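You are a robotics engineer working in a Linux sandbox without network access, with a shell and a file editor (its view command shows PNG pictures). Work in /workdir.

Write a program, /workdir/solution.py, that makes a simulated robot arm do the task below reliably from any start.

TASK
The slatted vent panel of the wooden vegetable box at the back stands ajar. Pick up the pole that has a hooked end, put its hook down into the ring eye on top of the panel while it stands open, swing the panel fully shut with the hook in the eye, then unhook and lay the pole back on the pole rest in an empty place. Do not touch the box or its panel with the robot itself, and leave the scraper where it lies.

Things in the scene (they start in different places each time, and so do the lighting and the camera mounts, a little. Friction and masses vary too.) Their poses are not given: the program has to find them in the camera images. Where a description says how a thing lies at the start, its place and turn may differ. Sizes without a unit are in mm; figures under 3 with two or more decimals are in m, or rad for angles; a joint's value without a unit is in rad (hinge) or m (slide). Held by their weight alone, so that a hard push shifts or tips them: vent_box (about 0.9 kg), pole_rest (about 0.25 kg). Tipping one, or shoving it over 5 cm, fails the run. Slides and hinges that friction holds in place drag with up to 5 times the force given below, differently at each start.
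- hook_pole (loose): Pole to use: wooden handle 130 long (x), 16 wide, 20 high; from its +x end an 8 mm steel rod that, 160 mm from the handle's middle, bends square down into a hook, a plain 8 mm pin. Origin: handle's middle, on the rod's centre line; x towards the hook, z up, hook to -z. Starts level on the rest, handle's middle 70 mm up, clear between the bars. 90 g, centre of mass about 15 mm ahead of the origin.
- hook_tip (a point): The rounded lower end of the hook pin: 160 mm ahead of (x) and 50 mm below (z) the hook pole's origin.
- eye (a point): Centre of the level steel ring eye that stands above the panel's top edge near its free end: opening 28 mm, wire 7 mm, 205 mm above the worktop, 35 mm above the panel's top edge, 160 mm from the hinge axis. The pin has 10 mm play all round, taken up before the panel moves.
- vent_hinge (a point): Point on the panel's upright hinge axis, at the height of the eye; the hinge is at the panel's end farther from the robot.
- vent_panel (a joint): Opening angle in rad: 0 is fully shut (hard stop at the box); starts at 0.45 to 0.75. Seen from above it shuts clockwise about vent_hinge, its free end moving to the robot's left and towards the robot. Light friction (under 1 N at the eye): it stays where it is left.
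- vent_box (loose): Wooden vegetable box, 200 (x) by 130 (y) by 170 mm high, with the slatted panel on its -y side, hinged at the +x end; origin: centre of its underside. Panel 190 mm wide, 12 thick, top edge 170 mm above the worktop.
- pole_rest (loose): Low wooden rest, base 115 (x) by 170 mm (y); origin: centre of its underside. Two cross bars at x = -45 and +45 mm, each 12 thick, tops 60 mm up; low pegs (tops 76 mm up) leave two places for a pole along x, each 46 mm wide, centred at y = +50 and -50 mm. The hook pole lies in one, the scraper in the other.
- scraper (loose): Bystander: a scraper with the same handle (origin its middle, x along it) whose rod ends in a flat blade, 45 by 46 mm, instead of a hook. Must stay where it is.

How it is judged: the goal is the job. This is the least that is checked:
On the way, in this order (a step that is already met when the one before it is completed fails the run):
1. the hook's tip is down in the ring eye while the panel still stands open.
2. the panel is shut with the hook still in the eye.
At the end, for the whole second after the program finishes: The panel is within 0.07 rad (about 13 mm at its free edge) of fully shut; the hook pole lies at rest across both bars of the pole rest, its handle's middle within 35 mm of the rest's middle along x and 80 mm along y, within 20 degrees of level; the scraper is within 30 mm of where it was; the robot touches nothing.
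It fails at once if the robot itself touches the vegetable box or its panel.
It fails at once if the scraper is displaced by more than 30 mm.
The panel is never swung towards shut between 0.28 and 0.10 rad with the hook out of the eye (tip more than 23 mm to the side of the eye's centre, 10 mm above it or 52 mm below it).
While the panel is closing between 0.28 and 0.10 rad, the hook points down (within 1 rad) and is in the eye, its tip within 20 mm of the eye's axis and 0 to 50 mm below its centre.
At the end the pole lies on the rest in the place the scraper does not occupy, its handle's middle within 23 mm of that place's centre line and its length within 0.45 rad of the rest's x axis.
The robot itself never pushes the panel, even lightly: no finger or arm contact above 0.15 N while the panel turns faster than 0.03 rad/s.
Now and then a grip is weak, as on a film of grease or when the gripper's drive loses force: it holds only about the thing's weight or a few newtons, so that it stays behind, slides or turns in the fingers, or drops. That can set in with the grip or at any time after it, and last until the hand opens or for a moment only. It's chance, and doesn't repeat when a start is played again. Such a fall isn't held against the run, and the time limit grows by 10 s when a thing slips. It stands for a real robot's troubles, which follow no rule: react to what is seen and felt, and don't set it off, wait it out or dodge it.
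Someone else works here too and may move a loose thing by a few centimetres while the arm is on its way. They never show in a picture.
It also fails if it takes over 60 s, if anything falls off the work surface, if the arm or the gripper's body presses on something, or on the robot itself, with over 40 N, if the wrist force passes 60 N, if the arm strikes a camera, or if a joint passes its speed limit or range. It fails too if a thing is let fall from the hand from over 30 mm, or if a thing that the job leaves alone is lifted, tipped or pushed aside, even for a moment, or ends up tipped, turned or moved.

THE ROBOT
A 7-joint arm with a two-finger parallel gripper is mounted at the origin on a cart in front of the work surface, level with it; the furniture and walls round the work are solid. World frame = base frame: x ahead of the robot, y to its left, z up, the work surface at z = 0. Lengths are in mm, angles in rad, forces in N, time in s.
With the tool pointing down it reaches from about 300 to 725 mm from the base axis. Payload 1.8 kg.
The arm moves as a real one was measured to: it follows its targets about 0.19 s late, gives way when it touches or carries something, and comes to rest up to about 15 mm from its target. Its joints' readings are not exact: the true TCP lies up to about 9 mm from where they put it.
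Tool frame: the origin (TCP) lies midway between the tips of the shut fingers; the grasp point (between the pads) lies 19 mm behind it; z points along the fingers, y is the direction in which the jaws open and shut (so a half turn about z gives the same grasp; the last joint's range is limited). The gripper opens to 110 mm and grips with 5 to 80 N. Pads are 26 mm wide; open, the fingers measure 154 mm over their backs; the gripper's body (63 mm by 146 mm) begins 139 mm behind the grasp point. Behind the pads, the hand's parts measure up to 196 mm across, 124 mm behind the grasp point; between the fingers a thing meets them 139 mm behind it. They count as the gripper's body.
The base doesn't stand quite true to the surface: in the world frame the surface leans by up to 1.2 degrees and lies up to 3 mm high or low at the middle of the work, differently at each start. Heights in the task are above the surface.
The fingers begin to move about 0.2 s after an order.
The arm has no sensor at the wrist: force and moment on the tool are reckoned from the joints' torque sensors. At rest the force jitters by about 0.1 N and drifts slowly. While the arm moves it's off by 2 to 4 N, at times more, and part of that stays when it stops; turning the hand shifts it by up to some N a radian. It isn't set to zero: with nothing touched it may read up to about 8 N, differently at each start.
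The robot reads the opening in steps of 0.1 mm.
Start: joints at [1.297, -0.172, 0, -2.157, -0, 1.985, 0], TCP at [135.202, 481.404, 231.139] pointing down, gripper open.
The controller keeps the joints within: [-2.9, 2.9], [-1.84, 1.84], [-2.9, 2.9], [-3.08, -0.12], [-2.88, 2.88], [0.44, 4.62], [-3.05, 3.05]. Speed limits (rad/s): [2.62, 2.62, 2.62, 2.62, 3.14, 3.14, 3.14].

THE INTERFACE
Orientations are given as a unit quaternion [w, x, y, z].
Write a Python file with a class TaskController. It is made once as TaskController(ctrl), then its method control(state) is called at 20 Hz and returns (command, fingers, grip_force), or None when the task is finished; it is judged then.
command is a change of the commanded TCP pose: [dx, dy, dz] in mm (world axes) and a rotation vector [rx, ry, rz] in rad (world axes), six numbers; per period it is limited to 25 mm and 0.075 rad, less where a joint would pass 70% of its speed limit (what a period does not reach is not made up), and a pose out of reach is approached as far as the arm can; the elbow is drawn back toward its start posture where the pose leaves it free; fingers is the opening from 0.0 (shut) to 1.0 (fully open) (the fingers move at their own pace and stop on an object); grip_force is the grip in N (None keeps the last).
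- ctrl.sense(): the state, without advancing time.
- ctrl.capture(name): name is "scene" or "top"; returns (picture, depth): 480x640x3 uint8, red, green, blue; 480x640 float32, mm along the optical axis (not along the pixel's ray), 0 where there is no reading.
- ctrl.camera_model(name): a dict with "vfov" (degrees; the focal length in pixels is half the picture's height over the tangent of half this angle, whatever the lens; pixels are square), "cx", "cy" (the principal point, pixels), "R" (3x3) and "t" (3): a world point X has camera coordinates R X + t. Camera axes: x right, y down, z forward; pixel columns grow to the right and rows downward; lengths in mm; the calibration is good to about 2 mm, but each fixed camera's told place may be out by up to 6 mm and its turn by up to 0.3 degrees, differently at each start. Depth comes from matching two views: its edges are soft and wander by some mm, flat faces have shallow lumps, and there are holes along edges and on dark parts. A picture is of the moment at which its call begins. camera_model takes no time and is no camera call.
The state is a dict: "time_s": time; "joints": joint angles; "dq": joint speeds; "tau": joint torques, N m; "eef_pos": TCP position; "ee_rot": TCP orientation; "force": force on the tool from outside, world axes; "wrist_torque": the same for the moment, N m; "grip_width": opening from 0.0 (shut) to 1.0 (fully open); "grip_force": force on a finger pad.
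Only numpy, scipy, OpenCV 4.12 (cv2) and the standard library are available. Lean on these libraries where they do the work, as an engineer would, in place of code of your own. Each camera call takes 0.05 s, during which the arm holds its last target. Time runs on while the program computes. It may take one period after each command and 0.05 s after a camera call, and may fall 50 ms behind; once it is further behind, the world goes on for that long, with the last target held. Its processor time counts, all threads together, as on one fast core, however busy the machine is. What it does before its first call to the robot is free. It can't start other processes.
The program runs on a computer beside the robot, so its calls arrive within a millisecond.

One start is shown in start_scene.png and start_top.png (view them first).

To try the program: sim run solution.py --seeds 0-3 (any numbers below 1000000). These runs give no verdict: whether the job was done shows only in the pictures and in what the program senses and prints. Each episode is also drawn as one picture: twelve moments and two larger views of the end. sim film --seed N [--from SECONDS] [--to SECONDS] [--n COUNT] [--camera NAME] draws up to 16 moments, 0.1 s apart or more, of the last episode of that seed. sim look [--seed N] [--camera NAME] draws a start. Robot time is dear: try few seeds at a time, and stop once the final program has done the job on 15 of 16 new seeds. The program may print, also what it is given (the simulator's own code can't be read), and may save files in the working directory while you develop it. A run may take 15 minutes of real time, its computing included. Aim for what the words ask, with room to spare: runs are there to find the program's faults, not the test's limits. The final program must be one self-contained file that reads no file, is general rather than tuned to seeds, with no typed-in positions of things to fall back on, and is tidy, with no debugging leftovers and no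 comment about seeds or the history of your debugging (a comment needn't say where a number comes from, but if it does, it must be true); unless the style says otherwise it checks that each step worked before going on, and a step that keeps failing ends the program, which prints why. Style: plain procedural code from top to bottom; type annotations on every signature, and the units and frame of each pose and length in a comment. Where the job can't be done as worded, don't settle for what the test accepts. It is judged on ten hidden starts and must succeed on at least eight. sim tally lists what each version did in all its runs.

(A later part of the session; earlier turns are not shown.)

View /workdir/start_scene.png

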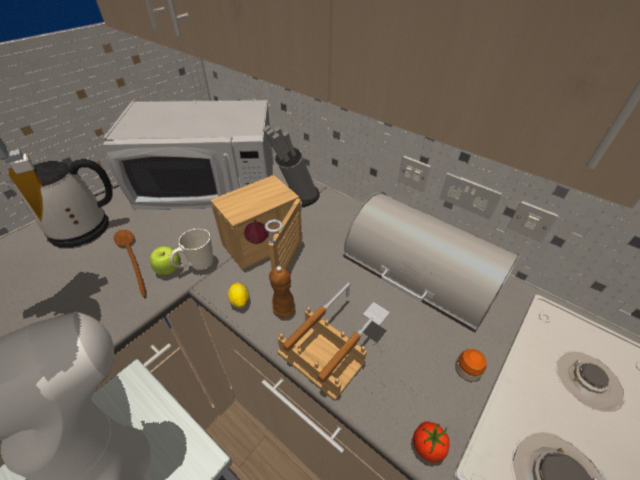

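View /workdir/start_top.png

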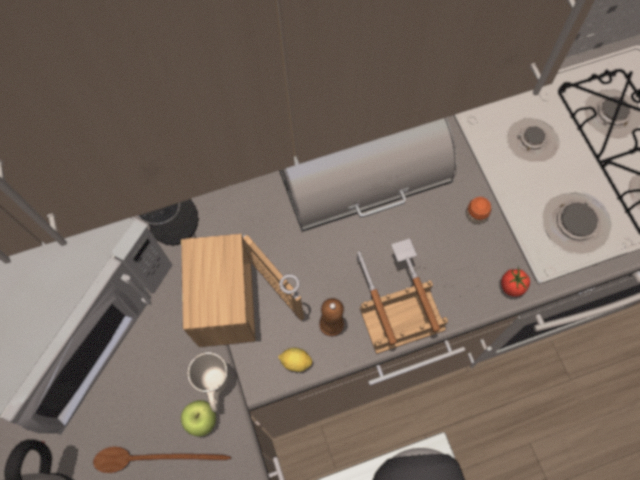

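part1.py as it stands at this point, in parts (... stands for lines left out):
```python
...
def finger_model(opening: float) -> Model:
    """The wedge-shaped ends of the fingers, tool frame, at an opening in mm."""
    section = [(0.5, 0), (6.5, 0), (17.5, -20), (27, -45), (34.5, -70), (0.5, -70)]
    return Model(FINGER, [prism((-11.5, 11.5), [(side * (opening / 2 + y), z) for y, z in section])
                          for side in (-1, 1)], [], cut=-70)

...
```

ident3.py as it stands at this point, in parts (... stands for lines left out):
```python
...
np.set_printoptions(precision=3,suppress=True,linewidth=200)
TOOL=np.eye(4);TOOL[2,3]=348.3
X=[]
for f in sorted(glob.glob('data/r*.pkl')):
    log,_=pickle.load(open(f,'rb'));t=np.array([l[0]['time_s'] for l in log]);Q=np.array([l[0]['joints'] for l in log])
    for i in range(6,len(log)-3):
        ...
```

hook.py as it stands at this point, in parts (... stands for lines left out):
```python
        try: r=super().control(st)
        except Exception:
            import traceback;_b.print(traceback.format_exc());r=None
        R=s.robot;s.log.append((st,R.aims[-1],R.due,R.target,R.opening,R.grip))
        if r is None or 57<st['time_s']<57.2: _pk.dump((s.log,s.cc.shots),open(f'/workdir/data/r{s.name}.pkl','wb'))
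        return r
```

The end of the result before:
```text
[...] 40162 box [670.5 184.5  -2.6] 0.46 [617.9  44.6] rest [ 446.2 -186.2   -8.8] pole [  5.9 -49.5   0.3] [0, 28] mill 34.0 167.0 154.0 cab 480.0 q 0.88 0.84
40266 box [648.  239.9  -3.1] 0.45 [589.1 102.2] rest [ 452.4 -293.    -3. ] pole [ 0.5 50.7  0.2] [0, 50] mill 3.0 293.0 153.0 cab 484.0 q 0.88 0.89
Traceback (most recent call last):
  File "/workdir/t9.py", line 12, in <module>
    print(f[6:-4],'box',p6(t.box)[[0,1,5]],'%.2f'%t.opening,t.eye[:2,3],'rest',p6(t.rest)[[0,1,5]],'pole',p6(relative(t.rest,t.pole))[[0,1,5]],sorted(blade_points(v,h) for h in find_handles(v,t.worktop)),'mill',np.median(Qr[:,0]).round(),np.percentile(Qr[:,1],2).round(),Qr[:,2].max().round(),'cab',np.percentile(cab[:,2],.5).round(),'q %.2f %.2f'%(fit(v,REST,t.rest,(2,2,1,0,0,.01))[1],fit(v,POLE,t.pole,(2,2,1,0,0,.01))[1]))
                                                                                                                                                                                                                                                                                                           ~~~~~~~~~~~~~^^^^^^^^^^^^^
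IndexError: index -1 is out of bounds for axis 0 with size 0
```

```bash
cd /workdir; sed -i 's/    Q=v.cloud\[ndimage.binary_erosion(mill)\];/    Q=v.cloud[ndimage.binary_erosion(mill)]\n    if len(Q)<10: Q=np.zeros((1,3));pics.append(d[0])\n    /' t9.py; python3 t9.py | tail -19
```

View /workdir/a.png

```text
38423 box [657.5 204.2  -1.6] 0.69 [624.1  32.7] rest [ 448.6 -125.8    1.4] pole [  4.5 -48.9   0.1] [0, 26] mill -9.0 131.0 153.0 cab 484.0 q 0.87 0.88
38512 box [540.6 230.6   2. ] 0.69 [518.1  56.1] rest [ 417.7 -157.3   -1.9] pole [ -2.9 -49.4   0.4] [0, 29] mill 24.0 128.0 154.0 cab 487.0 q 0.90 0.89
39044 box [658.7 203.5  -3.8] 0.66 [619.3  37.7] rest [ 443.9 -267.5    0.5] pole [ -1.4 -49.5   0.2] [0, 32] mill 1.0 215.0 152.0 cab 485.0 q 0.89 0.88
39363 box [561.  142.1  -4.5] 0.72 [517.8 -29.6] rest [ 434.7 -289.9    0.6] pole [ 1.9 51.7  0.2] [0, 43] mill -18.0 203.0 154.0 cab 486.0 q 0.89 0.89
39392 box [643.9 129.5  -3.1] 0.59 [599.4 -26.9] rest [ 445.  -291.3  -10.4] pole [  2.2 -49.    0.4] [0, 36] mill -33.0 295.0 154.0 cab 483.0 q 0.91 0.86
39681 box [567.8 153.4  -9.9] 0.55 [499.1   6.5] rest [ 438.4 -170.5    5.2] pole [-1.9 52.   0.3] [1, 34] mill -19.0 123.0 155.0 cab 484.0 q 0.84 0.89
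39814 box [556.1 117.2  -5.5] 0.62 [503.1 -46.3] rest [ 447.4 -258.4    5.4] pole [ 8.4 51.3  0.2] [0, 44] mill -28.0 204.0 155.0 cab 484.0 q 0.90 0.84
39874 box [672.1 197.8   2.9] 0.49 [628.8  47.7] rest [ 461.2 -161.5   -6.2] pole [  2.2 -49.   -0.1] [0, 32] mill 27.0 153.0 153.0 cab 489.0 q 0.89 0.89
39906 box [584.6 211.1  -2.2] 0.67 [545.1  43.8] rest [ 431.3 -165.4    0.7] pole [  7.  -49.1   0. ] [0, 25] mill 2.0 122.0 154.0 cab 480.0 q 0.84 0.87
40162 box [670.5 184.5  -2.6] 0.46 [617.9  44.6] rest [ 446.2 -186.2   -8.8] pole [  5.9 -49.5   0.3] [0, 28] mill 34.0 167.0 154.0 cab 480.0 q 0.88 0.84
40266 box [648.  239.9  -3.1] 0.45 [589.1 102.2] rest [ 452.4 -293.    -3. ] pole [ 0.5 50.7  0.2] [0, 50] mill 3.0 293.0 153.0 cab 484.0 q 0.88 0.89
Traceback (most recent call last):
  File "/workdir/t9.py", line 14, in <module>
    print(f[6:-4],'box',p6(t.box)[[0,1,5]],'%.2f'%t.opening,t.eye[:2,3],'rest',p6(t.rest)[[0,1,5]],'pole',p6(relative(t.rest,t.pole))[[0,1,5]],sorted(blade_points(v,h) for h in find_handles(v,t.worktop)),'mill',np.median(Qr[:,0]).round(),np.percentile(Qr[:,1],2).round(),Qr[:,2].max().round(),'cab',np.percentile(cab[:,2],.5).round(),'q %.2f %.2f'%(fit(v,REST,t.rest,(2,2,1,0,0,.01))[1],fit(v,POLE,t.pole,(2,2,1,0,0,.01))[1]))
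                                                                                                                                                                                                                                                                                                           ~~~~~~~~~~~~~^^^^^^^^^^^^^
IndexError: index -1 is out of bounds for axis 0 with size 0
```

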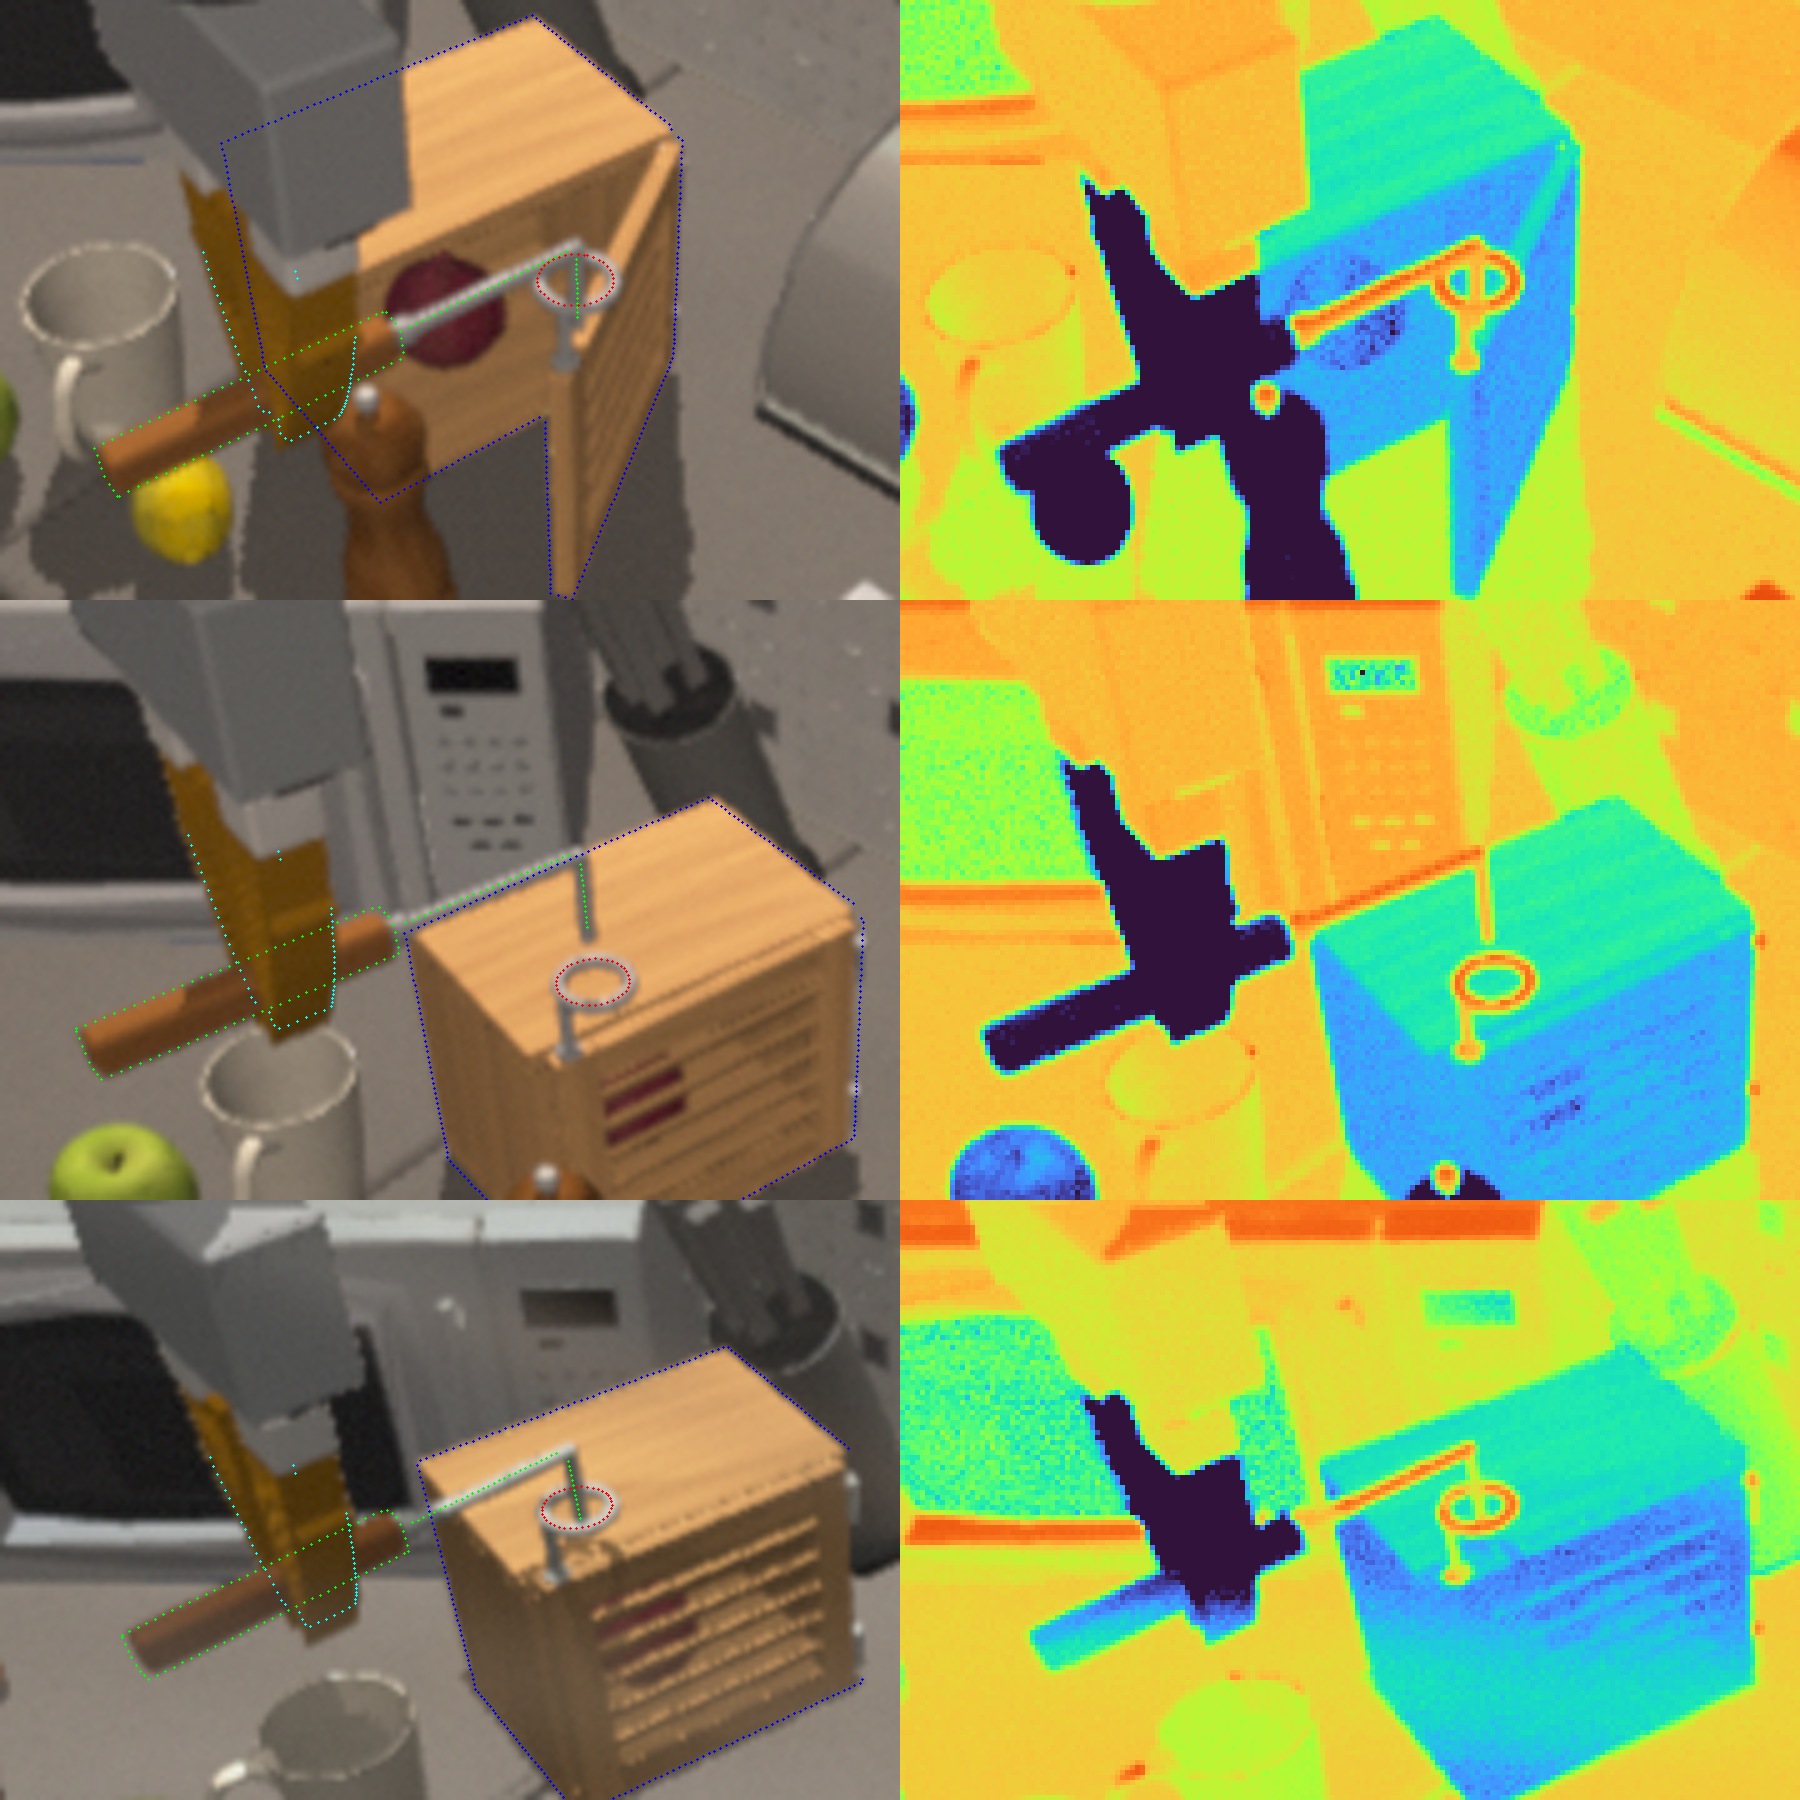

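```bash
cd /workdir; sed -i "s/,'cab',np.percentile(cab\[:,2\],.5).round()//" t9.py; rm a.png; python3 t9.py | tail -19; ls a.png
```

```text
40385 box [661.5 228.   -8.2] 0.64 [600.   63.1] rest [ 452.5 -297.6   -9.9] pole [ 3.3 51.5 -0.2] [0, 45] mill -36.0 321.0 154.0 q 0.92 0.84
40386 box [609.5 128.5  -1.1] 0.46 [557.3 -17.5] rest [ 417.2 -269.5   -5.3] pole [  2.3 -49.2   0.2] [0, 36] mill 6.0 263.0 156.0 q 0.89 0.89
40438 box [625.8 207.3  -3.9] 0.66 [582.4  37.6] rest [ 445.3 -224.8   -1.3] pole [ -0.9 -49.2   0.5] [1, 28] mill 42.0 195.0 155.0 q 0.91 0.83
40512 box [577.7 205.3   0.3] 0.72 [556.   28.4] rest [ 414.6 -245.1   -7.3] pole [-2.  50.3  0.6] [0, 45] mill -9.0 204.0 153.0 q 0.90 0.87
40568 box [679.9 190.5 -10.1] 0.47 [605.   53.8] rest [ 450.4 -191.2  -11.6] pole [  8.5 -49.2   0.4] [0, 30] mill 2.0 171.0 154.0 q 0.86 0.89
40756 box [625.7 138.7  -7.4] 0.44 [560.6   6.8] rest [ 439.1 -274.8   -9. ] pole [  7.1 -49.5   0.3] [0, 30] mill -41.0 261.0 155.0 q 0.90 0.89
40837 box [552.8 248.8  -4.3] 0.45 [495.5 112. ] rest [ 436.7 -148.6   -8.1] pole [  3.1 -49.9   0.5] [0, 23] mill -34.0 138.0 157.0 q 0.87 0.82
41097 box [584.  148.4  -2.3] 0.57 [536.3  -3.5] rest [ 428.8 -136.7   -4.2] pole [ 0.8 51.1 -0.3] [0, 36] mill -15.0 129.0 152.0 q 0.88 0.89
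41099 box [639.5 189.2  -1.6] 0.69 [602.4  15.9] rest [ 422.  -120.2   -6.9] pole [  4.5 -49.4   0.2] [0, 28] mill 7.0 142.0 154.0 q 0.85 0.89
41121 box [627.6 174.5 -13.6] 0.52 [547.8  38.9] rest [ 453.6 -206.1  -11. ] pole [ -1.  -49.5   0.4] [0, 26] mill -55.0 188.0 155.0 q 0.88 0.89
41199 box [565.3 239.1 -10. ] 0.57 [495.9  88. ] rest [ 413.3 -253.6    7.1] pole [  9.1 -49.6   0.3] [0, 35] mill 54.0 227.0 155.0 q 0.90 0.91
41226 box [610.9 205.6 -12.1] 0.65 [545.   46.1] rest [ 418.  -224.3    6.6] pole [ 7.6 51.1  0.1] [0, 34] mill 51.0 182.0 153.0 q 0.90 0.76
41239 box [615.9 214.5  -6.9] 0.70 [568.1  42.7] rest [ 447.1 -291.9   -4.9] pole [ 5.9 51.3 -0. ] [0, 47] mill -49.0 318.0 156.0 q 0.89 0.89
41253 box [589.3 205.   -4.8] 0.51 [532.3  63.3] rest [ 445.  -157.3   -5. ] pole [ -2.8 -49.    0.4] [0, 26] mill -13.0 120.0 157.0 q 0.87 0.85
41297 box [592.5 250.3   1.8] 0.63 [562.7  87.5] rest [ 431.8 -119.1    5.2] pole [  6.4 -49.4   0.3] [0, 26] mill 7.0 118.0 156.0 q 0.86 0.90
41357 box [629.7 148.8  -9.5] 0.65 [568.5 -10.9] rest [ 427.8 -186.9   -8.7] pole [-0.6 50.2  0.1] [0, 41] mill -34.0 189.0 152.0 q 0.85 0.92
41415 box [654.6 235.  -11.2] 0.56 [581.2  91.4] rest [ 424.1 -132.9    3. ] pole [ 1.9 51.4 -0. ] [0, 36] mill 58.0 133.0 153.0 q 0.84 0.93
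41848 box [567.8 151.1  -8.3] 0.66 [509.1 -11.6] rest [ 451.6 -230.1    7.5] pole [ 3.4 51.6  0.3] [0, 39] mill -29.0 169.0 155.0 q 0.90 0.90
42181 box [527.2 221.9 -14.3] 0.53 [450.3  84.3] rest [ 443.4 -191.6   -6.7] pole [  2.2 -49.7   0.4] [0, 32] mill -82.0 180.0 155.0 q 0.85 0.88
ls: cannot access 'a.png': No such file or directory
```

```bash
cd /workdir; python3 - <<'E'
s=open('solution.py').read()
def rep(a,b):
    global s
    assert a in s,a
    s=s.replace(a,b)
rep("[(0.5, 0), (6.5, 0), (17.5, -20), (27, -45), (34.5, -70), (0.5, -70)]","[(0.5, 0), (2.5, 0), (14.5, -20), (25.5, -45), (33, -70), (0.5, -70)]")
rep("prism((-12, 12),","prism((-11.5, 11.5),")
rep("pixel, True) < -1","pixel, False) < 0")
rep("from scipy.spatial import ConvexHull","from scipy.spatial import ConvexHull")
a=s.index("def box_model(");b=s.index("# ---------------------------------------------------------------------------- pictures")
s=s[:a]+'''HANDLE_SOLID = np.vstack([block((-65, 65), (-8, 8), (-7, 7)), block((-65, 65), (-5, 5), (-10, 10))])
BARE_HANDLE = Model(HANDLE, [HANDLE_SOLID], [])
BARE_BOX = Model(WOOD, [block((-100, 100), (-65, 65), (0, BOX_HEIGHT))], [])
REST = Model(WOOD, [block((-57.5, 57.5), (-85, 85), (0, 10)),
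                    block((-51, -39), (-85, 85), (10, 60)), block((39, 51), (-85, 85), (10, 60))], [])
RING = Model(STEEL, [], [np.array([(17.5 * np.cos(angle), 17.5 * np.sin(angle), 0)
                                   for angle in np.linspace(0, 2 * np.pi, 25)])])


def pole_model(side: int) -> Model:
    """The pole with its hook down (side 0), or rolled so that the hook points along side * y."""
    roll = pose(turn=(side * np.pi / 2, 0, 0))
    rod, pin = np.array([(72, 0, 0), (156, 0, 0)]), np.array([(160, 0, -6), (160, 0, -46)])
    return Model(HANDLE, [apply(roll, HANDLE_SOLID)], [apply(roll, rod), apply(roll, pin)])


def box_model(opening: float) -> Model:
    """The box with its panel at an opening in rad."""
    panel = apply(pose((*HINGE[:2], 0), (0, 0, opening)), block((-190, 0), (-6, 6), (6, BOX_HEIGHT)))
    return Model(WOOD, BARE_BOX.solids + [panel], [])


def finger_model(opening: float) -> Model:
    """The wedge-shaped ends of the fingers at an opening in mm, tool frame."""
    section = [(0.5, 0), (2.5, 0), (14.5, -20), (25.5, -45), (33, -70), (0.5, -70)]
    return Model(FINGER, [prism((-11.5, 11.5), [(side * (opening / 2 + y), z) for y, z in section])
                          for side in (-1, 1)], [], cut=-70)


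'''+s[b:]
s=s[:s.index("# ---------------------------------------------------------------------------- finding things")]
s+='''# ---------------------------------------------------------------------------- finding things

@dataclass
class Things:
    """Where things were last seen."""
    worktop: Array
    box: Array
    eye: Array
    opening: float      # of the panel, rad
    rest: Array
    place: Array        # pose of the pole when it lies in its place, rest frame
    pole: Array         # with z upwards even if the pole lies on its side
    side: int = 0       # which way its hook points, as in `pole_model`


def track(view: View, model: Model, last: Array, reach: float) -> tuple[Array, float]:
    """Like `fit`, for a thing that may have been slid by up to `reach` mm and turned a little."""
    marks = np.arange(-reach, reach + 0.1, 3.0)
    slides = np.tile(np.eye(4), (len(marks) ** 2, 1, 1))
    slides[:, :2, 3] = list(product(marks, marks))
    trials = [last @ slides @ pose(turn=(0, 0, turn)) for turn in np.linspace(-0.18, 0.18, 7)]
    return fit(view, model, best_match(view, model, np.vstack(trials)), (5, 5, 0.5, 0, 0, 0.05))


def find_worktop(view: View) -> Array:
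    """Pose of the worktop: a frame on its surface, at the robot's base, with z up from it."""
    points = view.cloud[::3, ::3].reshape(-1, 3)
    points = points[(np.abs(points[:, 2]) < 30) & (np.abs(np.hypot(*points[:, :2].T) - 550) < 200)]
    terms = np.c_[points[:, :2], np.ones(len(points))]
    on_plane = np.ones(len(points), bool)
    for band in (15, 10, 6, 5, 5):
        plane = np.linalg.lstsq(terms[on_plane], points[on_plane, 2], rcond=None)[0]
        on_plane = np.abs(terms @ plane - points[:, 2]) < band
    return pose((0, 0, plane[2]), (plane[1], -plane[0], 0))


def find_box(view: View, worktop: Array) -> Array:
    """Rough pose of the vegetable box, found as the largest wooden face at the height of its top."""
    cloud = apply(np.linalg.inv(worktop), view.cloud)
    level = (view.colours[..., WOOD] > 0) & (np.abs(cloud[..., 2] - BOX_HEIGHT) < 10)
    faces, count = ndimage.label(ndimage.binary_opening(ndimage.binary_closing(level), np.ones((9, 9))))
    if not count:
        raise JobFailed("cannot find the vegetable box")
    top = level & (faces == 1 + np.bincount(faces.ravel())[1:].argmax())
    middle, sides, degrees = cv2.minAreaRect(cloud[top][:, :2].astype(np.float32))
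    angle = np.radians((degrees + (180 if sides[0] < sides[1] else 90)) % 180 - 90)
    return track(view, BARE_BOX, worktop @ pose((*middle, 0), (0, 0, angle)), 24)[0]


def eye_at(box: Array, opening: float) -> Array:
    """Pose of the eye at a panel opening (rad); its y axis points the way the panel shuts."""
    return box @ pose(HINGE, (0, 0, opening)) @ pose((-EYE_ARM, 0, 0))


def find_panel(view: View, box: Array) -> tuple[Array, Array, float]:
    """From a rough pose of the box: its exact pose, the eye's pose and the panel's opening, rad."""
    arc = np.array([eye_at(np.eye(4), opening) for opening in np.arange(-0.1, 1.0, 0.012)])
    trials = np.vstack([arc @ pose((outward, 0, 0)) for outward in range(-6, 7, 2)])
    eye = best_match(view, RING, box @ trials)
    for _ in range(2):
        box, box_seen = fit(view, box_model(heading(relative(box, eye))), box, (5, 5, 1, 0, 0, 0.05))
        eye, eye_seen = fit(view, RING, best_match(view, RING, box @ trials), (3, 3, 0, 0, 0, 0))
    if min(box_seen, eye_seen) < 0.5:
        raise JobFailed("cannot make out the vegetable box and its ring eye")
    arm = HINGE - relative(box, eye)[:3, 3]
    return box, eye, float(np.arctan2(arm[1], arm[0]))


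def find_handles(view: View, worktop: Array) -> list[Array]:
    """Poses of the tool handles within reach, with y level and x away from the robot.

    A handle is looked for wherever points of its colour form a slender streak.
    """
    points = view.cloud[ndimage.binary_erosion(view.colours[..., HANDLE] > 0)]
    points = points[(np.abs(points[:, 2] - 100) < 115) & (np.hypot(*points[:, :2].T) < 700)]
    handles = []
    for seed in points[::20]:
        near = points[np.linalg.norm(points - seed, axis=1) < 50]
        known = any((np.abs(apply(np.linalg.inv(handle), seed)) < (80, 20, 30)).all() for handle in handles)
        if known or len(near) < 50:
            continue
        spreads, axes = np.linalg.eigh(np.cov(near.T))
        if spreads[2] < 9 * spreads[1]:
            continue
        x, y, z = worktop[:3, :3].T @ axes[:, 2] * np.sign(axes[0, 2])
        guess = worktop @ pose(turn=(0, 0, np.arctan2(y, x))) @ pose(turn=(0, -np.arcsin(z), 0))
        guess[:3, 3] = away_from_camera(view, near.mean(axis=0), 7)
        trials = [guess @ pose((slide, 0, 0)) for slide in range(-51, 52, 3)]
        handle, seen = fit(view, BARE_HANDLE, best_match(view, BARE_HANDLE, trials), (8, 5, 5, 0, 0.1, 0.1))
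        if seen > 0.6:
            handles.append(handle)
    return handles


def blade_points(view: View, handle: Array) -> int:
    """How many depth readings lie where a scraper with this handle would have its blade."""
    x, y, z = apply(np.linalg.inv(handle), view.cloud[::2, ::2]).reshape(-1, 3).T
    return int(np.sum((np.abs(x - 135) < 25) & (np.abs(np.abs(y) - 15) < 7) & (np.abs(z) < 12)))


def laid_level(worktop: Array, place: Array, height: float) -> Array:
    """A pose made level and put `height` mm above the worktop."""
    local = relative(worktop, place)
    return worktop @ pose((*local[:2, 3], height), (0, 0, heading(local)))


def survey(view: View) -> Things:
    """Find everything in a picture with the arm out of the way and both tools on the rest."""
    worktop = find_worktop(view)
    handles = [laid_level(worktop, handle, POLE_REST_HEIGHT) for handle in find_handles(view, worktop)
               if abs(relative(worktop, handle)[2, 3] - POLE_REST_HEIGHT) < 15]
    if len(handles) != 2:
        raise JobFailed(f"expected two handles on the rest but saw {len(handles)}")
    pole, scraper = sorted(handles, key=lambda handle: blade_points(view, handle))
    rest, seen = track(view, REST, laid_level(worktop, stepped(pole, difference(scraper, pole) / 2), 0), 24)
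    if seen < 0.5:
        raise JobFailed("cannot find the pole rest")
    place = pose((0, -np.sign(relative(rest, scraper)[1, 3]) * PLACE_Y, POLE_REST_HEIGHT))
    return Things(worktop, *find_panel(view, find_box(view, worktop)), rest, place, pole)


def track_panel(view: View, things: Things) -> None:
    """Follow the box, in case it has been moved, and its panel."""
    box = track(view, box_model(things.opening), things.box, MOVED)[0]
    things.box, things.eye, things.opening = find_panel(view, box)


def track_rest(view: View, things: Things) -> None:
    """Follow the rest, and the pole if it lies on it, in case they have been moved."""
    rest, seen = track(view, REST, laid_level(things.worktop, things.rest, 0), MOVED)
    if seen < 0.4:
        raise JobFailed("lost sight of the pole rest")
    if lies_in_place(things):
        things.pole = rest @ relative(things.rest, things.pole)
    things.rest = rest


def track_pole(view: View, things: Things) -> bool:
    """Follow the lying pole, in case it has been moved, and say whether it was found."""
    pole, seen = track(view, BARE_HANDLE, things.pole, MOVED - 6)
    if seen > 0.4:
        things.pole = pole
    return seen > 0.4


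def find_pole(view: View, things: Things) -> None:
    """Find the pole wherever it has fallen, and which way its hook points."""
    scraper = things.rest @ pose(things.place[:3, 3] * (1, -1, 1))
    ends = [handle @ pose(turn=(0, 0, turn)) for handle in find_handles(view, things.worktop)
            if np.linalg.norm(relative(scraper, handle)[1:3, 3]) > 14 for turn in (0, np.pi)]
    fits = [(*fit(view, pole_model(side), end, (3, 2, 2, 0, 0.03, 0.03)), side)
            for end in ends for side in (0, -1, 1)]
    pole, seen, side = max(fits, key=lambda result: result[1], default=(None, 0, 0))
    print("   found", [(round(f[1], 2), f[2]) for f in fits], pole is not None and np.round(difference(pole, things.worktop), 2))
    if seen < 0.5:
        raise JobFailed("cannot find the fallen pole")
    things.pole, things.side = pole, side


def lies_in_place(things: Things) -> bool:
    """Whether the pole, as last seen, lies across both bars of the rest in its place."""
    miss = relative(things.rest @ things.place, things.pole)
    return bool((np.abs(miss[:3, 3]) < (24, 18, 8)).all() and miss[0, 0] > np.cos(0.3))


# ---------------------------------------------------------------------------- the arm

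PERIOD = 0.05                               # s
STEP_LIMITS = (24.0, 0.07)                  # mm and rad in one period
FAST, SLOW, CREEP = 300.0, 70.0, 35.0       # mm/s
TURN_SPEED = 0.9                            # rad/s
GRIP = 60.0                                 # N
OPEN = 38.0                                 # finger opening for taking and leaving the handle, mm

Steps = Generator[Array, None, Any]         # yields one arm command per period


class PoleLost(Exception):
    """The pole is neither between the fingers nor where it was expected to lie."""


@dataclass
class Robot:
    """The robot's state and orders. `aims`, `due` and `target` are TCP poses by the joint readings."""
    ctrl: Any
    state: dict[str, Any]
    aims: list[Array]                       # the last three poses along the planned path
    due: Array                              # where the lagging arm should be by now
    target: Array                           # the pose commanded so far
    trim: Array = field(default_factory=lambda: np.zeros(6))    # summed tracking error, mm and rad
    offset: Array = field(default_factory=lambda: np.zeros(3))  # TCP as seen minus TCP as read, mm
    sightings: int = 0                      # how often the offset has been measured
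    opening: float = OPEN                   # ordered finger opening, mm
    held: Array | None = None               # pose of the held pole, tool frame


def read_tcp(state: dict[str, Any]) -> Array:
    """Pose of the TCP by the joint readings."""
    return pose(state["eef_pos"], Rotation.from_quat(np.roll(state["ee_rot"], -1)).as_rotvec())


def hand(robot: Robot) -> Array:
    """Pose of the TCP as the camera would see it."""
    return pose(robot.offset) @ read_tcp(robot.state)


def finger_gap(robot: Robot) -> float:
    """The fingers' measured opening, mm."""
    return robot.state["grip_width"] * MAX_OPENING


def servo(robot: Robot, aim: Array) -> Steps:
    """Spend one period steering for `aim` (by the joint readings), making up for friction and sag."""
    robot.aims = robot.aims[1:] + [aim]
    travel = 0.31 * difference(robot.aims[0], robot.due)
    robot.due = stepped(robot.due, travel)
    error = difference(robot.due, read_tcp(robot.state))
    # Running late along the path is harmless, and summing it up would end in an overshoot.
    late = travel[:3] * (travel[:3] @ error[:3]) / (travel[:3] @ travel[:3] + 0.5)
    robot.trim += 0.15 * (error - np.r_[late, 0, 0, 0])
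    step = difference(stepped(aim, robot.trim + 0.5 * error), robot.target)
    step /= max(1, *(np.linalg.norm(step.reshape(2, 3), axis=1) / STEP_LIMITS))
    robot.target = stepped(robot.target, step)
    yield step
    if np.linalg.norm(robot.state["force"]) > 30:
        raise JobFailed("the arm has run into something")
    if robot.held is not None and finger_gap(robot) < 6:
        raise PoleLost


def move(robot: Robot, waypoints: Sequence[Array], speed: float, tolerance: float,
         touch: float = np.inf) -> Steps:
    """Take the TCP smoothly through poses at `speed` mm/s and let it settle to `tolerance` mm.

    Stops early where something pushes up on the tool with `touch` N.
    """
    start = robot.aims[-1]
    path = np.array([np.zeros(6)] + [difference(pose(-robot.offset) @ goal, start) for goal in waypoints])
    legs = np.linalg.norm(np.diff(path, axis=0).reshape(-1, 2, 3), axis=2) / (speed, TURN_SPEED)
    times = np.r_[0, np.cumsum(legs.max(axis=1) + 1e-6)]
    window = 7 if speed > 2 * SLOW else 3
    ticks = PERIOD * np.arange(2 - window, times[-1] / PERIOD + window)
    samples = np.transpose([np.interp(ticks, times, column) for column in path.T])
    for _ in range(2):
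        samples = ndimage.uniform_filter1d(samples, window, axis=0, mode="nearest")
    goal, lifts = stepped(start, path[-1]), [robot.state["force"][2]]
    for count, aim in enumerate([stepped(start, sample) for sample in samples] + [goal] * 20):
        yield from servo(robot, aim)
        lifts.append(robot.state["force"][2])
        tcp = read_tcp(robot.state)
        if lifts[-1] > np.median(lifts) + touch:
            print("   touch", np.round(difference(goal, tcp)[:3], 1))
            robot.aims, robot.due = [tcp] * 3, tcp
            yield from servo(robot, tcp)
            return
        shift, turn = np.linalg.norm(difference(goal, tcp).reshape(2, 3), axis=1)
        if count > len(samples) + 2 and shift + 80 * turn < tolerance:
            return


def move_pole(robot: Robot, waypoints: Sequence[Array], speed: float, tolerance: float,
              touch: float = np.inf) -> Steps:
    """Like `move`, for poses of the held pole."""
    yield from move(robot, [goal @ np.linalg.inv(robot.held) for goal in waypoints], speed, tolerance, touch)


def set_fingers(robot: Robot, opening: float) -> Steps:
    """Let go of the pole, order an opening (mm) and wait until it is reached or the fingers grip."""
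    robot.held, robot.opening = None, opening
    for _ in range(16):
        yield np.zeros(6)
        if abs(finger_gap(robot) - opening) < 3 or (not opening and robot.state["grip_force"] > 0.9 * GRIP):
            return


def look(robot: Robot) -> View:
    """Take a picture, and the robot's state at that moment."""
    robot.state = robot.ctrl.sense()
    return make_view(*robot.ctrl.capture("scene"), robot.ctrl.camera_model("scene"))


def look_at_hand(robot: Robot) -> View:
    """Take a picture and, if the fingers show in it, renew the offset of the joint readings."""
    view = look(robot)
    fingers, seen = fit(view, finger_model(finger_gap(robot)), hand(robot), (6, 6, 6, 0.005, 0.005, 0.005))
    if seen > 0.5:
        # Depth is lumpy, so along the line of sight the sightings are averaged.
        robot.sightings += 1
        sight = away_from_camera(view, fingers[:3, 3], 1) - fingers[:3, 3]
        change = fingers[:3, 3] - hand(robot)[:3, 3]
        robot.offset += change - sight * (sight @ change) * (1 - 1 / min(robot.sightings, 3))
    else:
        print("   no fingers", seen)
    return view


def check_grip(robot: Robot, view: View, side: int) -> bool:
    """Measure anew how the pole (hook to `side`) sits in the fingers; say whether the grip has held."""
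    model, doubt = pole_model(side), (4, 0.7, 4, 0.01, 0.04, 0.01)
    pole, seen = fit(view, model, hand(robot) @ robot.held, doubt)
    if seen < 0.7:
        pads, seat = hand(robot) @ pose((0, 0, -GRASP_DEPTH)), pose((0, 0, GRASP_DEPTH)) @ robot.held
        slides = np.array([pose((x, 0, z)) for x in range(-30, 31, 3) for z in range(-9, 31, 3)])
        trials = np.vstack([pads @ slides @ pose(turn=(0, pitch, 0)) @ seat
                            for pitch in np.linspace(-0.75, 0.75, 51)])
        other, other_seen = fit(view, model, best_match(view, model, trials), doubt)
        if other_seen > seen + 0.1:
            pole, seen = other, other_seen
    if seen < 0.3:
        if finger_gap(robot) < 6 or robot.ctrl.sense()["grip_width"] * MAX_OPENING < 6:
            raise PoleLost
        raise JobFailed("cannot make out the pole in the fingers")
    slip = difference(relative(hand(robot), pole), robot.held)
    robot.held = relative(hand(robot), pole)
    print("   grip", np.round(slip[:3], 1), np.round(slip[3:], 2), round(seen, 2), round(robot.state["grip_force"]), np.round(robot.held[:3, 3], 1))
    return bool(np.linalg.norm(slip[:3]) < 10 and np.linalg.norm(slip[3:]) < 0.08
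                and robot.held[2, 3] < -GRASP_DEPTH / 2 and robot.state["grip_force"] > GRIP / 2)


# ---------------------------------------------------------------------------- the job

TRIES = 4
ROUNDS = 6                                  # of taking up the pole or rolling it over
TRAVEL_HEIGHT = 285.0                       # of the pole or the empty TCP: clears the eye, mm
HOOK_ABOVE, HOOK_IN = 22.0, -20.0           # the hook's tip above the eye's centre, mm
SHUT = 0.03                                 # panel opening that counts as shut, rad
DOWN = pose(turn=(np.pi, 0, 0))             # turns a frame with z up into a tool frame pointing down


def route(things: Things, start: Array, end: Array) -> list[Array]:
    """Waypoints from one pose to another: straight if near, else up, round the base and down."""
    if np.linalg.norm((end - start)[:2, 3]) < 60:
        return [raised(start, max(end[2, 3] - start[2, 3], 0)), end]
    up, over = (raised(place, max(TRAVEL_HEIGHT - relative(things.worktop, place)[2, 3], 0))
                for place in (start, end))
    halfway = stepped(up, difference(over, up) / 2)
    halfway[:2, 3] *= max(1, 380 / np.linalg.norm(halfway[:2, 3]))
    return [up, halfway, over, end]


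def has_room(view: View, things: Things, grasp: Array) -> bool:
    """Whether the open hand can come down to a TCP pose beside the pole without meeting anything."""
    points = view.cloud[apply(np.linalg.inv(things.worktop), view.cloud)[..., 2] > 20]
    x, y, z = np.abs(apply(np.linalg.inv(grasp), points)).T
    heights = (0, 70, 130, 150, 220)        # above the TCP, and the hand's half sizes there, mm
    inside = ((x < np.interp(z, heights, (16, 20, 24, 40, 40))) & (z < heights[-1])
              & (y < np.interp(z, heights, (24, 55, 64, 78, 78))))
    return np.sum(inside & ((y > 16) | (z > 50))) < 15


def choose_grasp(view: View, things: Things) -> Array:
    """TCP pose in the pole's frame: as near to its centre of mass as there is room for the fingers."""
    pole = relative(things.worktop, things.pole)
    if pole[2, 2] < np.cos(0.6):
        raise JobFailed("the fallen pole stands too steeply to be picked up")
    if lies_in_place(things):
        middle = -relative(things.rest, things.pole)[0, 3]
        return pose((np.clip(POLE_MASS_X, middle - 17, middle + 17), 0, -GRASP_DEPTH)) @ DOWN
    for along in POLE_MASS_X + np.array([0, -15, 15, -30]):
        depth = min(GRASP_DEPTH, pole[2, 3] + along * pole[2, 0] - 2)
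        grasp = pose((along, 0, -depth)) @ DOWN
        if has_room(view, things, things.pole @ grasp):
            return grasp
    raise JobFailed("there is no room for the fingers round the fallen pole")


def pick_up(robot: Robot, things: Things) -> Steps:
    """Go to the pole, grip it and lift it a little. Returns whether the grip holds."""
    seat = choose_grasp(look(robot), things)
    yield from move(robot, route(things, hand(robot), raised(things.pole @ seat, 65)), FAST, 8)
    for _ in range(TRIES):
        view = look_at_hand(robot)
        track_rest(view, things)
        if not track_pole(view, things):
            raise PoleLost
        if lies_in_place(things):
            seat = choose_grasp(view, things)
        grasp = things.pole @ seat
        miss = relative(grasp, hand(robot))[:3, 3]
        print("   pick", np.round(miss, 1), np.round(robot.offset, 1), np.round(relative(things.rest, things.pole)[:3, 3], 1))
        if np.linalg.norm(miss) < 5:
            break
        if np.linalg.norm(miss[:2]) > 20:
            yield from move(robot, route(things, hand(robot), raised(grasp, 65)), 2 * SLOW, 4)
        else:
            yield from move(robot, [raised(grasp, np.clip(-miss[2], 0, 50)), grasp], SLOW, 3, 8)
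    else:
        raise JobFailed("cannot bring the fingers round the pole's handle")
    yield from set_fingers(robot, 0)
    robot.held = pose(relative(hand(robot), things.pole)[:3, 3] * (1, 0, 1)) @ DOWN
    yield from move(robot, [raised(grasp, 20)], CREEP, 8)
    return check_grip(robot, look_at_hand(robot), things.side)


def hook_pose(things: Things, eye: Array, facing: float, height: float) -> Array:
    """Pose of the level pole, heading `facing` rad, with its tip `height` mm above an eye pose."""
    tip = relative(things.worktop, eye)[:3, 3] + (0, 0, height)
    return things.worktop @ pose(tip, (0, 0, facing)) @ pose(-HOOK_TIP)


def look_at_hook(robot: Robot, things: Things) -> tuple[Array, bool]:
    """Look where the hook's tip is (eye frame, mm) and whether the grip has held."""
    view = look_at_hand(robot)
    track_panel(view, things)
    holds = check_grip(robot, view, things.side)
    tip = apply(relative(things.eye, hand(robot) @ robot.held), HOOK_TIP)
    print("   tip", np.round(tip, 1), round(things.opening, 3), np.round(robot.offset, 1), np.round(things.box[:3, 3], 1))
    return tip, holds


def hook_in(robot: Robot, things: Things, facing: float) -> Steps:
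    """From above the eye, line the hook up and lower it in. Returns whether the grip still holds."""
    for _ in range(2 * TRIES):
        tip, holds = look_at_hook(robot, things)
        aside = np.linalg.norm(tip[:2])
        if not holds or (aside < EYE_PLAY + 2 and tip[2] < HOOK_IN / 2):
            return holds
        above, inside = (hook_pose(things, things.eye, facing, height) for height in (HOOK_ABOVE, HOOK_IN))
        if aside < 4:
            yield from move_pole(robot, [inside], CREEP, 4, 6)
        else:
            clear = raised(hand(robot) @ robot.held, max(HOOK_ABOVE - tip[2], 0))
            yield from move_pole(robot, [clear, above], SLOW, 2.5)
    raise JobFailed("cannot get the hook into the eye")


def swing_shut(robot: Robot, things: Things, facing: float) -> Steps:
    """Draw the eye along its arc until the panel is shut or the grip slips."""
    lead = EYE_PLAY
    for _ in range(TRIES):
        arc = [eye_at(things.box, opening) @ pose((0, lead, 0))
               for opening in np.linspace(things.opening, 0, 12)]
        yield from move_pole(robot, [hook_pose(things, eye, facing, HOOK_IN) for eye in arc], SLOW, 2.5)
        things.opening = 0.0                # a guess for the look that follows
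        tip, holds = look_at_hook(robot, things)
        if things.opening < SHUT / 2 or not holds:
            return
        lead = np.clip(tip[1], EYE_PLAY, EYE_PLAY + 5)
    if things.opening > SHUT:
        raise JobFailed("the panel will not shut")


def unhook(robot: Robot, things: Things) -> Steps:
    """Bring the pin to the middle of the eye, lift it out, and see that it is out."""
    tip = apply(relative(things.eye, hand(robot) @ robot.held), HOOK_TIP)
    for _ in range(TRIES):
        if tip[2] > HOOK_ABOVE / 2:
            return
        pole = hand(robot) @ robot.held
        if np.linalg.norm(tip[:2]) < 2 * EYE_PLAY:
            pole = pose(-things.eye[:3, :2] @ tip[:2]) @ pole
        yield from move_pole(robot, [pole, raised(pole, HOOK_ABOVE - tip[2])], 1.5 * CREEP, 8)
        tip = look_at_hook(robot, things)[0]
    raise JobFailed("cannot get the hook out of the eye")


def shut_panel(robot: Robot, things: Things) -> Steps:
    """Carry the pole to the eye and shut the panel with it; gives up early if the grip slips."""
    lens = robot.ctrl.camera_model("scene")
    sight = things.eye[:3, 3] - camera_pose(lens)[:3, 3]
    facing = np.arctan2(sight[1], sight[0]) - 0.95      # the camera then sees the hook from the side
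    above = hook_pose(things, things.eye, facing, HOOK_ABOVE)
    yield from move_pole(robot, route(things, hand(robot) @ robot.held, above), FAST, 3)
    if (yield from hook_in(robot, things, facing)):
        yield from swing_shut(robot, things, facing)
    yield from unhook(robot, things)


def put_down(robot: Robot, things: Things) -> Steps:
    """Lay the pole in its place on the rest, let go, draw back and see how it lies."""
    place = things.rest @ things.place
    if distance(hand(robot) @ robot.held, place) > 35:
        yield from move_pole(robot, route(things, hand(robot) @ robot.held, raised(place, 45)), FAST, 8)
        view = look_at_hand(robot)
        track_rest(view, things)
        check_grip(robot, view, things.side)
    # Keep the fingers clear of the bars, and leave a pole on its side room to be rolled over.
    pads = apply(np.linalg.inv(robot.held), np.array([0, 0, -GRASP_DEPTH]))[0]
    along = np.clip(-12 if things.side else 0, -12 - pads, 12 - pads).clip(-18, 18)
    place = things.rest @ things.place @ pose((along, -7 * things.side, 0))
    height = relative(place, hand(robot) @ robot.held)[2, 3]
    if height > 25:
        yield from move_pole(robot, [raised(place, 28), raised(place, 20)], SLOW, 4, 6)
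    yield from move_pole(robot, [raised(place, -2)], CREEP, 4, 5)
    things.pole = place
    yield from set_fingers(robot, OPEN)
    yield from move(robot, [raised(hand(robot), 70)], SLOW, 10)
    view = look(robot)
    track_rest(view, things)
    if not track_pole(view, things):
        raise PoleLost
    print("   placed", np.round(difference(things.pole, place), 2))


def roll_hook_down(robot: Robot, things: Things) -> Steps:
    """Roll the pole that lies on its side on the rest upright by pushing its hook down."""
    # Fingertip poses across the pin. The hand leans back to keep the wrist from under the cupboards.
    over, down, inward = (things.pole @ pose((HOOK_TIP[0], things.side * out, up), (0, -0.4, 0)) @ DOWN
                          for out, up in ((42, 25), (42, -22), (33, -40)))
    robot.opening = 0.0
    yield from move(robot, [raised(hand(robot), 15), raised(over, 25), over], FAST, 4)
    yield from move(robot, [down, inward], SLOW, 6, 6)
    robot.opening = OPEN
    yield from move(robot, [raised(down, 10), raised(over, 25), raised(things.pole, 110) @ DOWN], FAST, 30)


def search_for_pole(robot: Robot, things: Things) -> Steps:
    """Open the hand, take the arm out of the camera's way and look at everything again."""
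    yield from set_fingers(robot, OPEN)
    bearing = np.arctan2(things.box[1, 3], things.box[0, 3])
    aside = pose(turn=(0, 0, bearing)) @ pose((340, 0, TRAVEL_HEIGHT + 60)) @ DOWN
    yield from move(robot, route(things, hand(robot), aside), FAST, 30)
    view = look(robot)
    track_rest(view, things)
    find_pole(view, things)


def do_job(robot: Robot) -> Steps:
    """The whole job. After a slip or a fall the pole is laid on the rest and gripped afresh."""
    things = survey(look(robot))
    for _ in range(ROUNDS):
        try:
            if things.side and lies_in_place(things):
                yield from roll_hook_down(robot, things)
                yield from search_for_pole(robot, things)
            else:
                holds = yield from pick_up(robot, things)
                if holds and not things.side and things.opening > SHUT:
                    yield from shut_panel(robot, things)
                yield from put_down(robot, things)
        except PoleLost:
            print("The pole has got away; looking for it.")
            yield from search_for_pole(robot, things)
        if things.opening <= SHUT and lies_in_place(things) and not things.side:
            print("Done: the panel is shut and the pole lies on the rest.")
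            return
    raise JobFailed("cannot keep hold of the pole long enough to finish")


class TaskController:
    """Runs `do_job`, one command per period."""

    def __init__(self, ctrl: Any) -> None:
        state = ctrl.sense()
        tcp = read_tcp(state)
        self.robot = Robot(ctrl, state, [tcp] * 3, tcp, tcp)
        self.steps = do_job(self.robot)

    def control(self, state: dict[str, Any]) -> tuple[Array, float, float] | None:
        self.robot.state = state
        try:
            step = next(self.steps)
        except StopIteration:
            return None
        except JobFailed as reason:
            print(f"Stopped: {reason}.")
            return None
        return step, self.robot.opening / MAX_OPENING, GRIP
'''
rep("PAD_DEPTH = 19.0                            # grasp point behind the TCP","GRASP_DEPTH = 27.0                          # the gripped handle's middle behind the TCP\nMOVED = 54.0                                # how far someone may have moved a thing")
rep('''    camera = np.eye(4)
    camera[:3, :3] = np.transpose(lens["R"])
    camera[:3, 3] = -camera[:3, :3] @ lens["t"]
''','''    camera = camera_pose(lens)
''')
rep('''def make_view(''','''def camera_pose(lens: dict[str, Any]) -> Array:
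    """Pose of a camera, from its model."""
    return np.linalg.inv(np.vstack([np.c_[lens["R"], lens["t"]], (0, 0, 0, 1)]))


def make_view(''')
rep('''def unhidden(''','''def away_from_camera(view: View, point: Array, length: float) -> Array:
    """The world point `length` mm behind another, as the camera sees them."""
    sight = point - view.camera[:3, 3]
    return point + length * sight / np.linalg.norm(sight)


def unhidden(''')
open('solution.py','w').write(s)
E
sed -i 's/,R.opening,R.grip))/,R.opening,0))/' hook.py
cat > t9.py <<'E'
from show import *
import glob,time
def p6(T): return np.r_[T[:3,3],np.degrees(Rotation.from_matrix(T[:3,:3]).as_rotvec())]
V=[(f,make_view(*pickle.load(open(f,'rb')))) for f in sorted(glob.glob('data/s*.pkl'))]+[(f,load(f[6:-4])[1][0][2]) for f in sorted(glob.glob('data/r*.pkl'))]
for f,v in V:
    t0=time.time()
    try: t=survey(v)
    except JobFailed as e: print(f,e);continue
    t0=time.time()-t0;H=find_handles(v,t.worktop);p=t.pole.copy();track_pole(v,t)
    print(f[5:-4],'%.2f'%t0,'%.2f'%t.opening,p6(relative(t.rest,p))[[0,1,2,5]],p6(relative(t.rest,t.pole))[[0,1,2,5]],[(blade_points(v,laid_level(t.worktop,h,70)),round(relative(t.worktop,h)[2,3])) for h in H],lies_in_place(t))
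E
python3 t9.py
```

```text
s38423 0.27 0.69 [  4.6 -48.9  69.6   0.2] [  4.2 -49.1  68.8   0.2] [(3, 2), (0, 1), (27, 69), (0, 68)] True
s38512 0.30 0.69 [ -3.2 -49.5  69.5   0.4] [ -3.5 -49.7  68.9   0.5] [(29, 69), (0, 69)] True
s39044 0.27 0.66 [ -1.8 -49.6  69.4   0.3] [ -1.9 -49.7  69.    0.2] [(3, 1), (0, 2), (33, 69), (0, 69)] True
s39363 0.25 0.72 [-4.8 49.7 69.5  3. ] [ 1.  51.4 69.   0.2] [(0, 4), (1, 76), (42, 70)] True
s39392 0.29 0.59 [  1.5 -49.   69.5   0.6] [  2.2 -49.1  69.2   0.4] [(34, 68), (0, 69)] True
s39681 0.29 0.55 [-2.2 52.  69.3  0.7] [-2.5 51.5 68.5  0.3] [(0, 3), (0, 4), (1, 67), (34, 68)] True
s39814 0.31 0.62 [ 8.3 51.2 69.6  0.2] [ 8.1 51.  69.1  0. ] [(0, 69), (48, 68)] True
s39874 0.29 0.48 [  2.1 -49.2  69.3  -0.2] [  2.1 -49.4  69.1  -0.2] [(0, -1), (0, 1), (32, 70), (0, 69)] True
s39906 0.31 0.68 [  6.3 -49.1  69.5   0.3] [  6.4 -49.6  68.6  -0. ] [(25, 68), (0, 67)] True
s40162 0.27 0.46 [  5.8 -49.5  69.5   0.2] [  5.5 -49.7  69.    0.3] [(29, 69), (0, 69)] True
s40266 0.29 0.45 [ 0.  50.5 69.4  0.2] [ 0.1 50.5 69.3  0.3] [(0, 70), (50, 69)] True
s40385 0.23 0.65 [ 3.1 51.4 69.4  0. ] [ 2.7 51.3 69.3 -0.2] [(0, 70), (49, 69)] True
s40386 0.26 0.46 [  2.2 -49.3  69.4   0.3] [  2.  -49.5  69.    0.1] [(6, 2), (0, 2), (38, 69), (0, 69)] True
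s40438 0.28 0.67 [ -2.6 -49.4  69.4   0.6] [ -1.7 -49.5  69.1   0.4] [(17, 2), (0, 2), (32, 69), (0, 69)] True
s40512 0.25 0.73 [-2.2 50.4 69.5  1. ] [-2.1 50.  69.   0.5] [(0, 68), (44, 68)] True
s40568 0.27 0.47 [  8.4 -49.4  69.5   0.5] [  8.2 -49.6  69.    0.4] [(0, 0), (0, 2), (34, 69), (0, 69)] True
s40756 0.29 0.44 [  7.  -49.7  69.3   0.1] [  6.9 -49.7  69.4   0.3] [(39, 69), (0, 70)] True
s40837 0.26 0.45 [  3.1 -50.2  69.6   0.4] [  3.  -50.2  69.4   0.5] [(0, 4), (27, 70), (0, 70)] True
s41097 0.27 0.57 [ 0.6 50.8 69.5 -0.1] [ 0.4 50.8 69.4 -0.2] [(0, 3), (0, 70), (36, 69)] True
s41099 0.24 0.69 [  4.2 -49.7  69.4   0.3] [  4.  -49.9  69.    0.2] [(27, 70), (0, 69)] True
s41121 0.27 0.51 [ -0.9 -49.4  69.7   0.4] [ -1.  -49.7  69.    0.4] [(33, 68), (0, 68)] True
s41199 0.26 0.57 [  9.  -49.7  69.3   0.3] [  8.8 -49.8  68.8   0.2] [(35, 70), (0, 69)] True
s41226 0.25 0.65 [ 7.8 50.8 69.4  0.1] [ 8.1 50.7 68.9  0.1] [(4, 3), (0, 5), (0, 68), (37, 69)] True
s41239 0.25 0.70 [ 6.1 51.  69.5 -0.3] [ 5.6 51.  69.1 -0. ] [(0, 69), (48, 69)] True
data/s41253.pkl expected two handles on the rest but saw 1
s41297 0.26 0.64 [  6.1 -49.4  69.5   0.6] [  6.  -49.7  68.9   0.3] [(0, -1), (28, 68), (0, 68)] True
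s41357 0.27 0.65 [-0.9 50.1 69.6  0.3] [-0.8 49.9 69.2  0.1] [(0, 69), (39, 69)] True
s41415 0.30 0.56 [ 1.9 51.6 69.6  0.9] [ 1.7 51.  69.2 -0. ] [(0, 68), (35, 68)] True
s41848 0.27 0.66 [ 3.1 51.6 69.3  0.4] [ 3.  51.3 68.9  0.2] [(4, 3), (0, 2), (0, 69), (39, 69)] True
s42181 0.27 0.54 [  1.7 -49.9  69.4   0.5] [  1.9 -49.9  69.3   0.4] [(0, 0), (0, 3), (33, 69), (0, 70)] True
r38896 0.26 0.65 [  3.1 -49.7  69.4   0.5] [  2.7 -49.8  69.1   0.4] [(0, 2), (0, 6), (30, 68), (0, 69)] True
r39460 0.24 0.63 [  3.1 -49.4  69.5   0.8] [  3.1 -49.5  69.5   0.6] [(3, 4), (38, 70), (0, 70)] True
r39472 0.23 0.74 [ 8.6 51.5 69.2  0.1] [ 8.6 51.5 68.9  0.2] [(0, 3), (0, 69), (46, 70)] True
r39725 0.26 0.46 [  7.  -49.2  69.5   0. ] [  6.8 -49.4  68.8   0.1] [(28, 68), (0, 68)] True
r39876 0.26 0.48 [  2.8 -49.2  69.6   0.3] [  2.9 -49.3  69.    0.2] [(0, 2), (33, 67), (0, 68)] True
r40658 0.24 0.66 [  5.6 -49.9  69.4  -0.1] [  5.3 -49.9  69.   -0.1] [(32, 68), (0, 69)] True
r40684 0.24 0.74 [11.6 52.2 69.4  1.2] [11.2 51.6 68.8  0.4] [(0, 2), (0, 67), (35, 69)] True
r40718 0.26 0.51 [-2.8 50.7 69.5  0.2] [-3.1 50.5 69.   0.1] [(0, 2), (0, 1), (0, 69), (44, 69)] True
r41081 0.26 0.69 [  4.  -49.4  69.6   0.7] [  3.8 -49.6  68.9   0.5] [(0, 1), (28, 70), (0, 68)] True
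r41144 0.24 0.59 [  0.6 -49.   69.5   0.3] [  0.1 -49.2  69.    0.3] [(28, 69), (0, 69)] True
```

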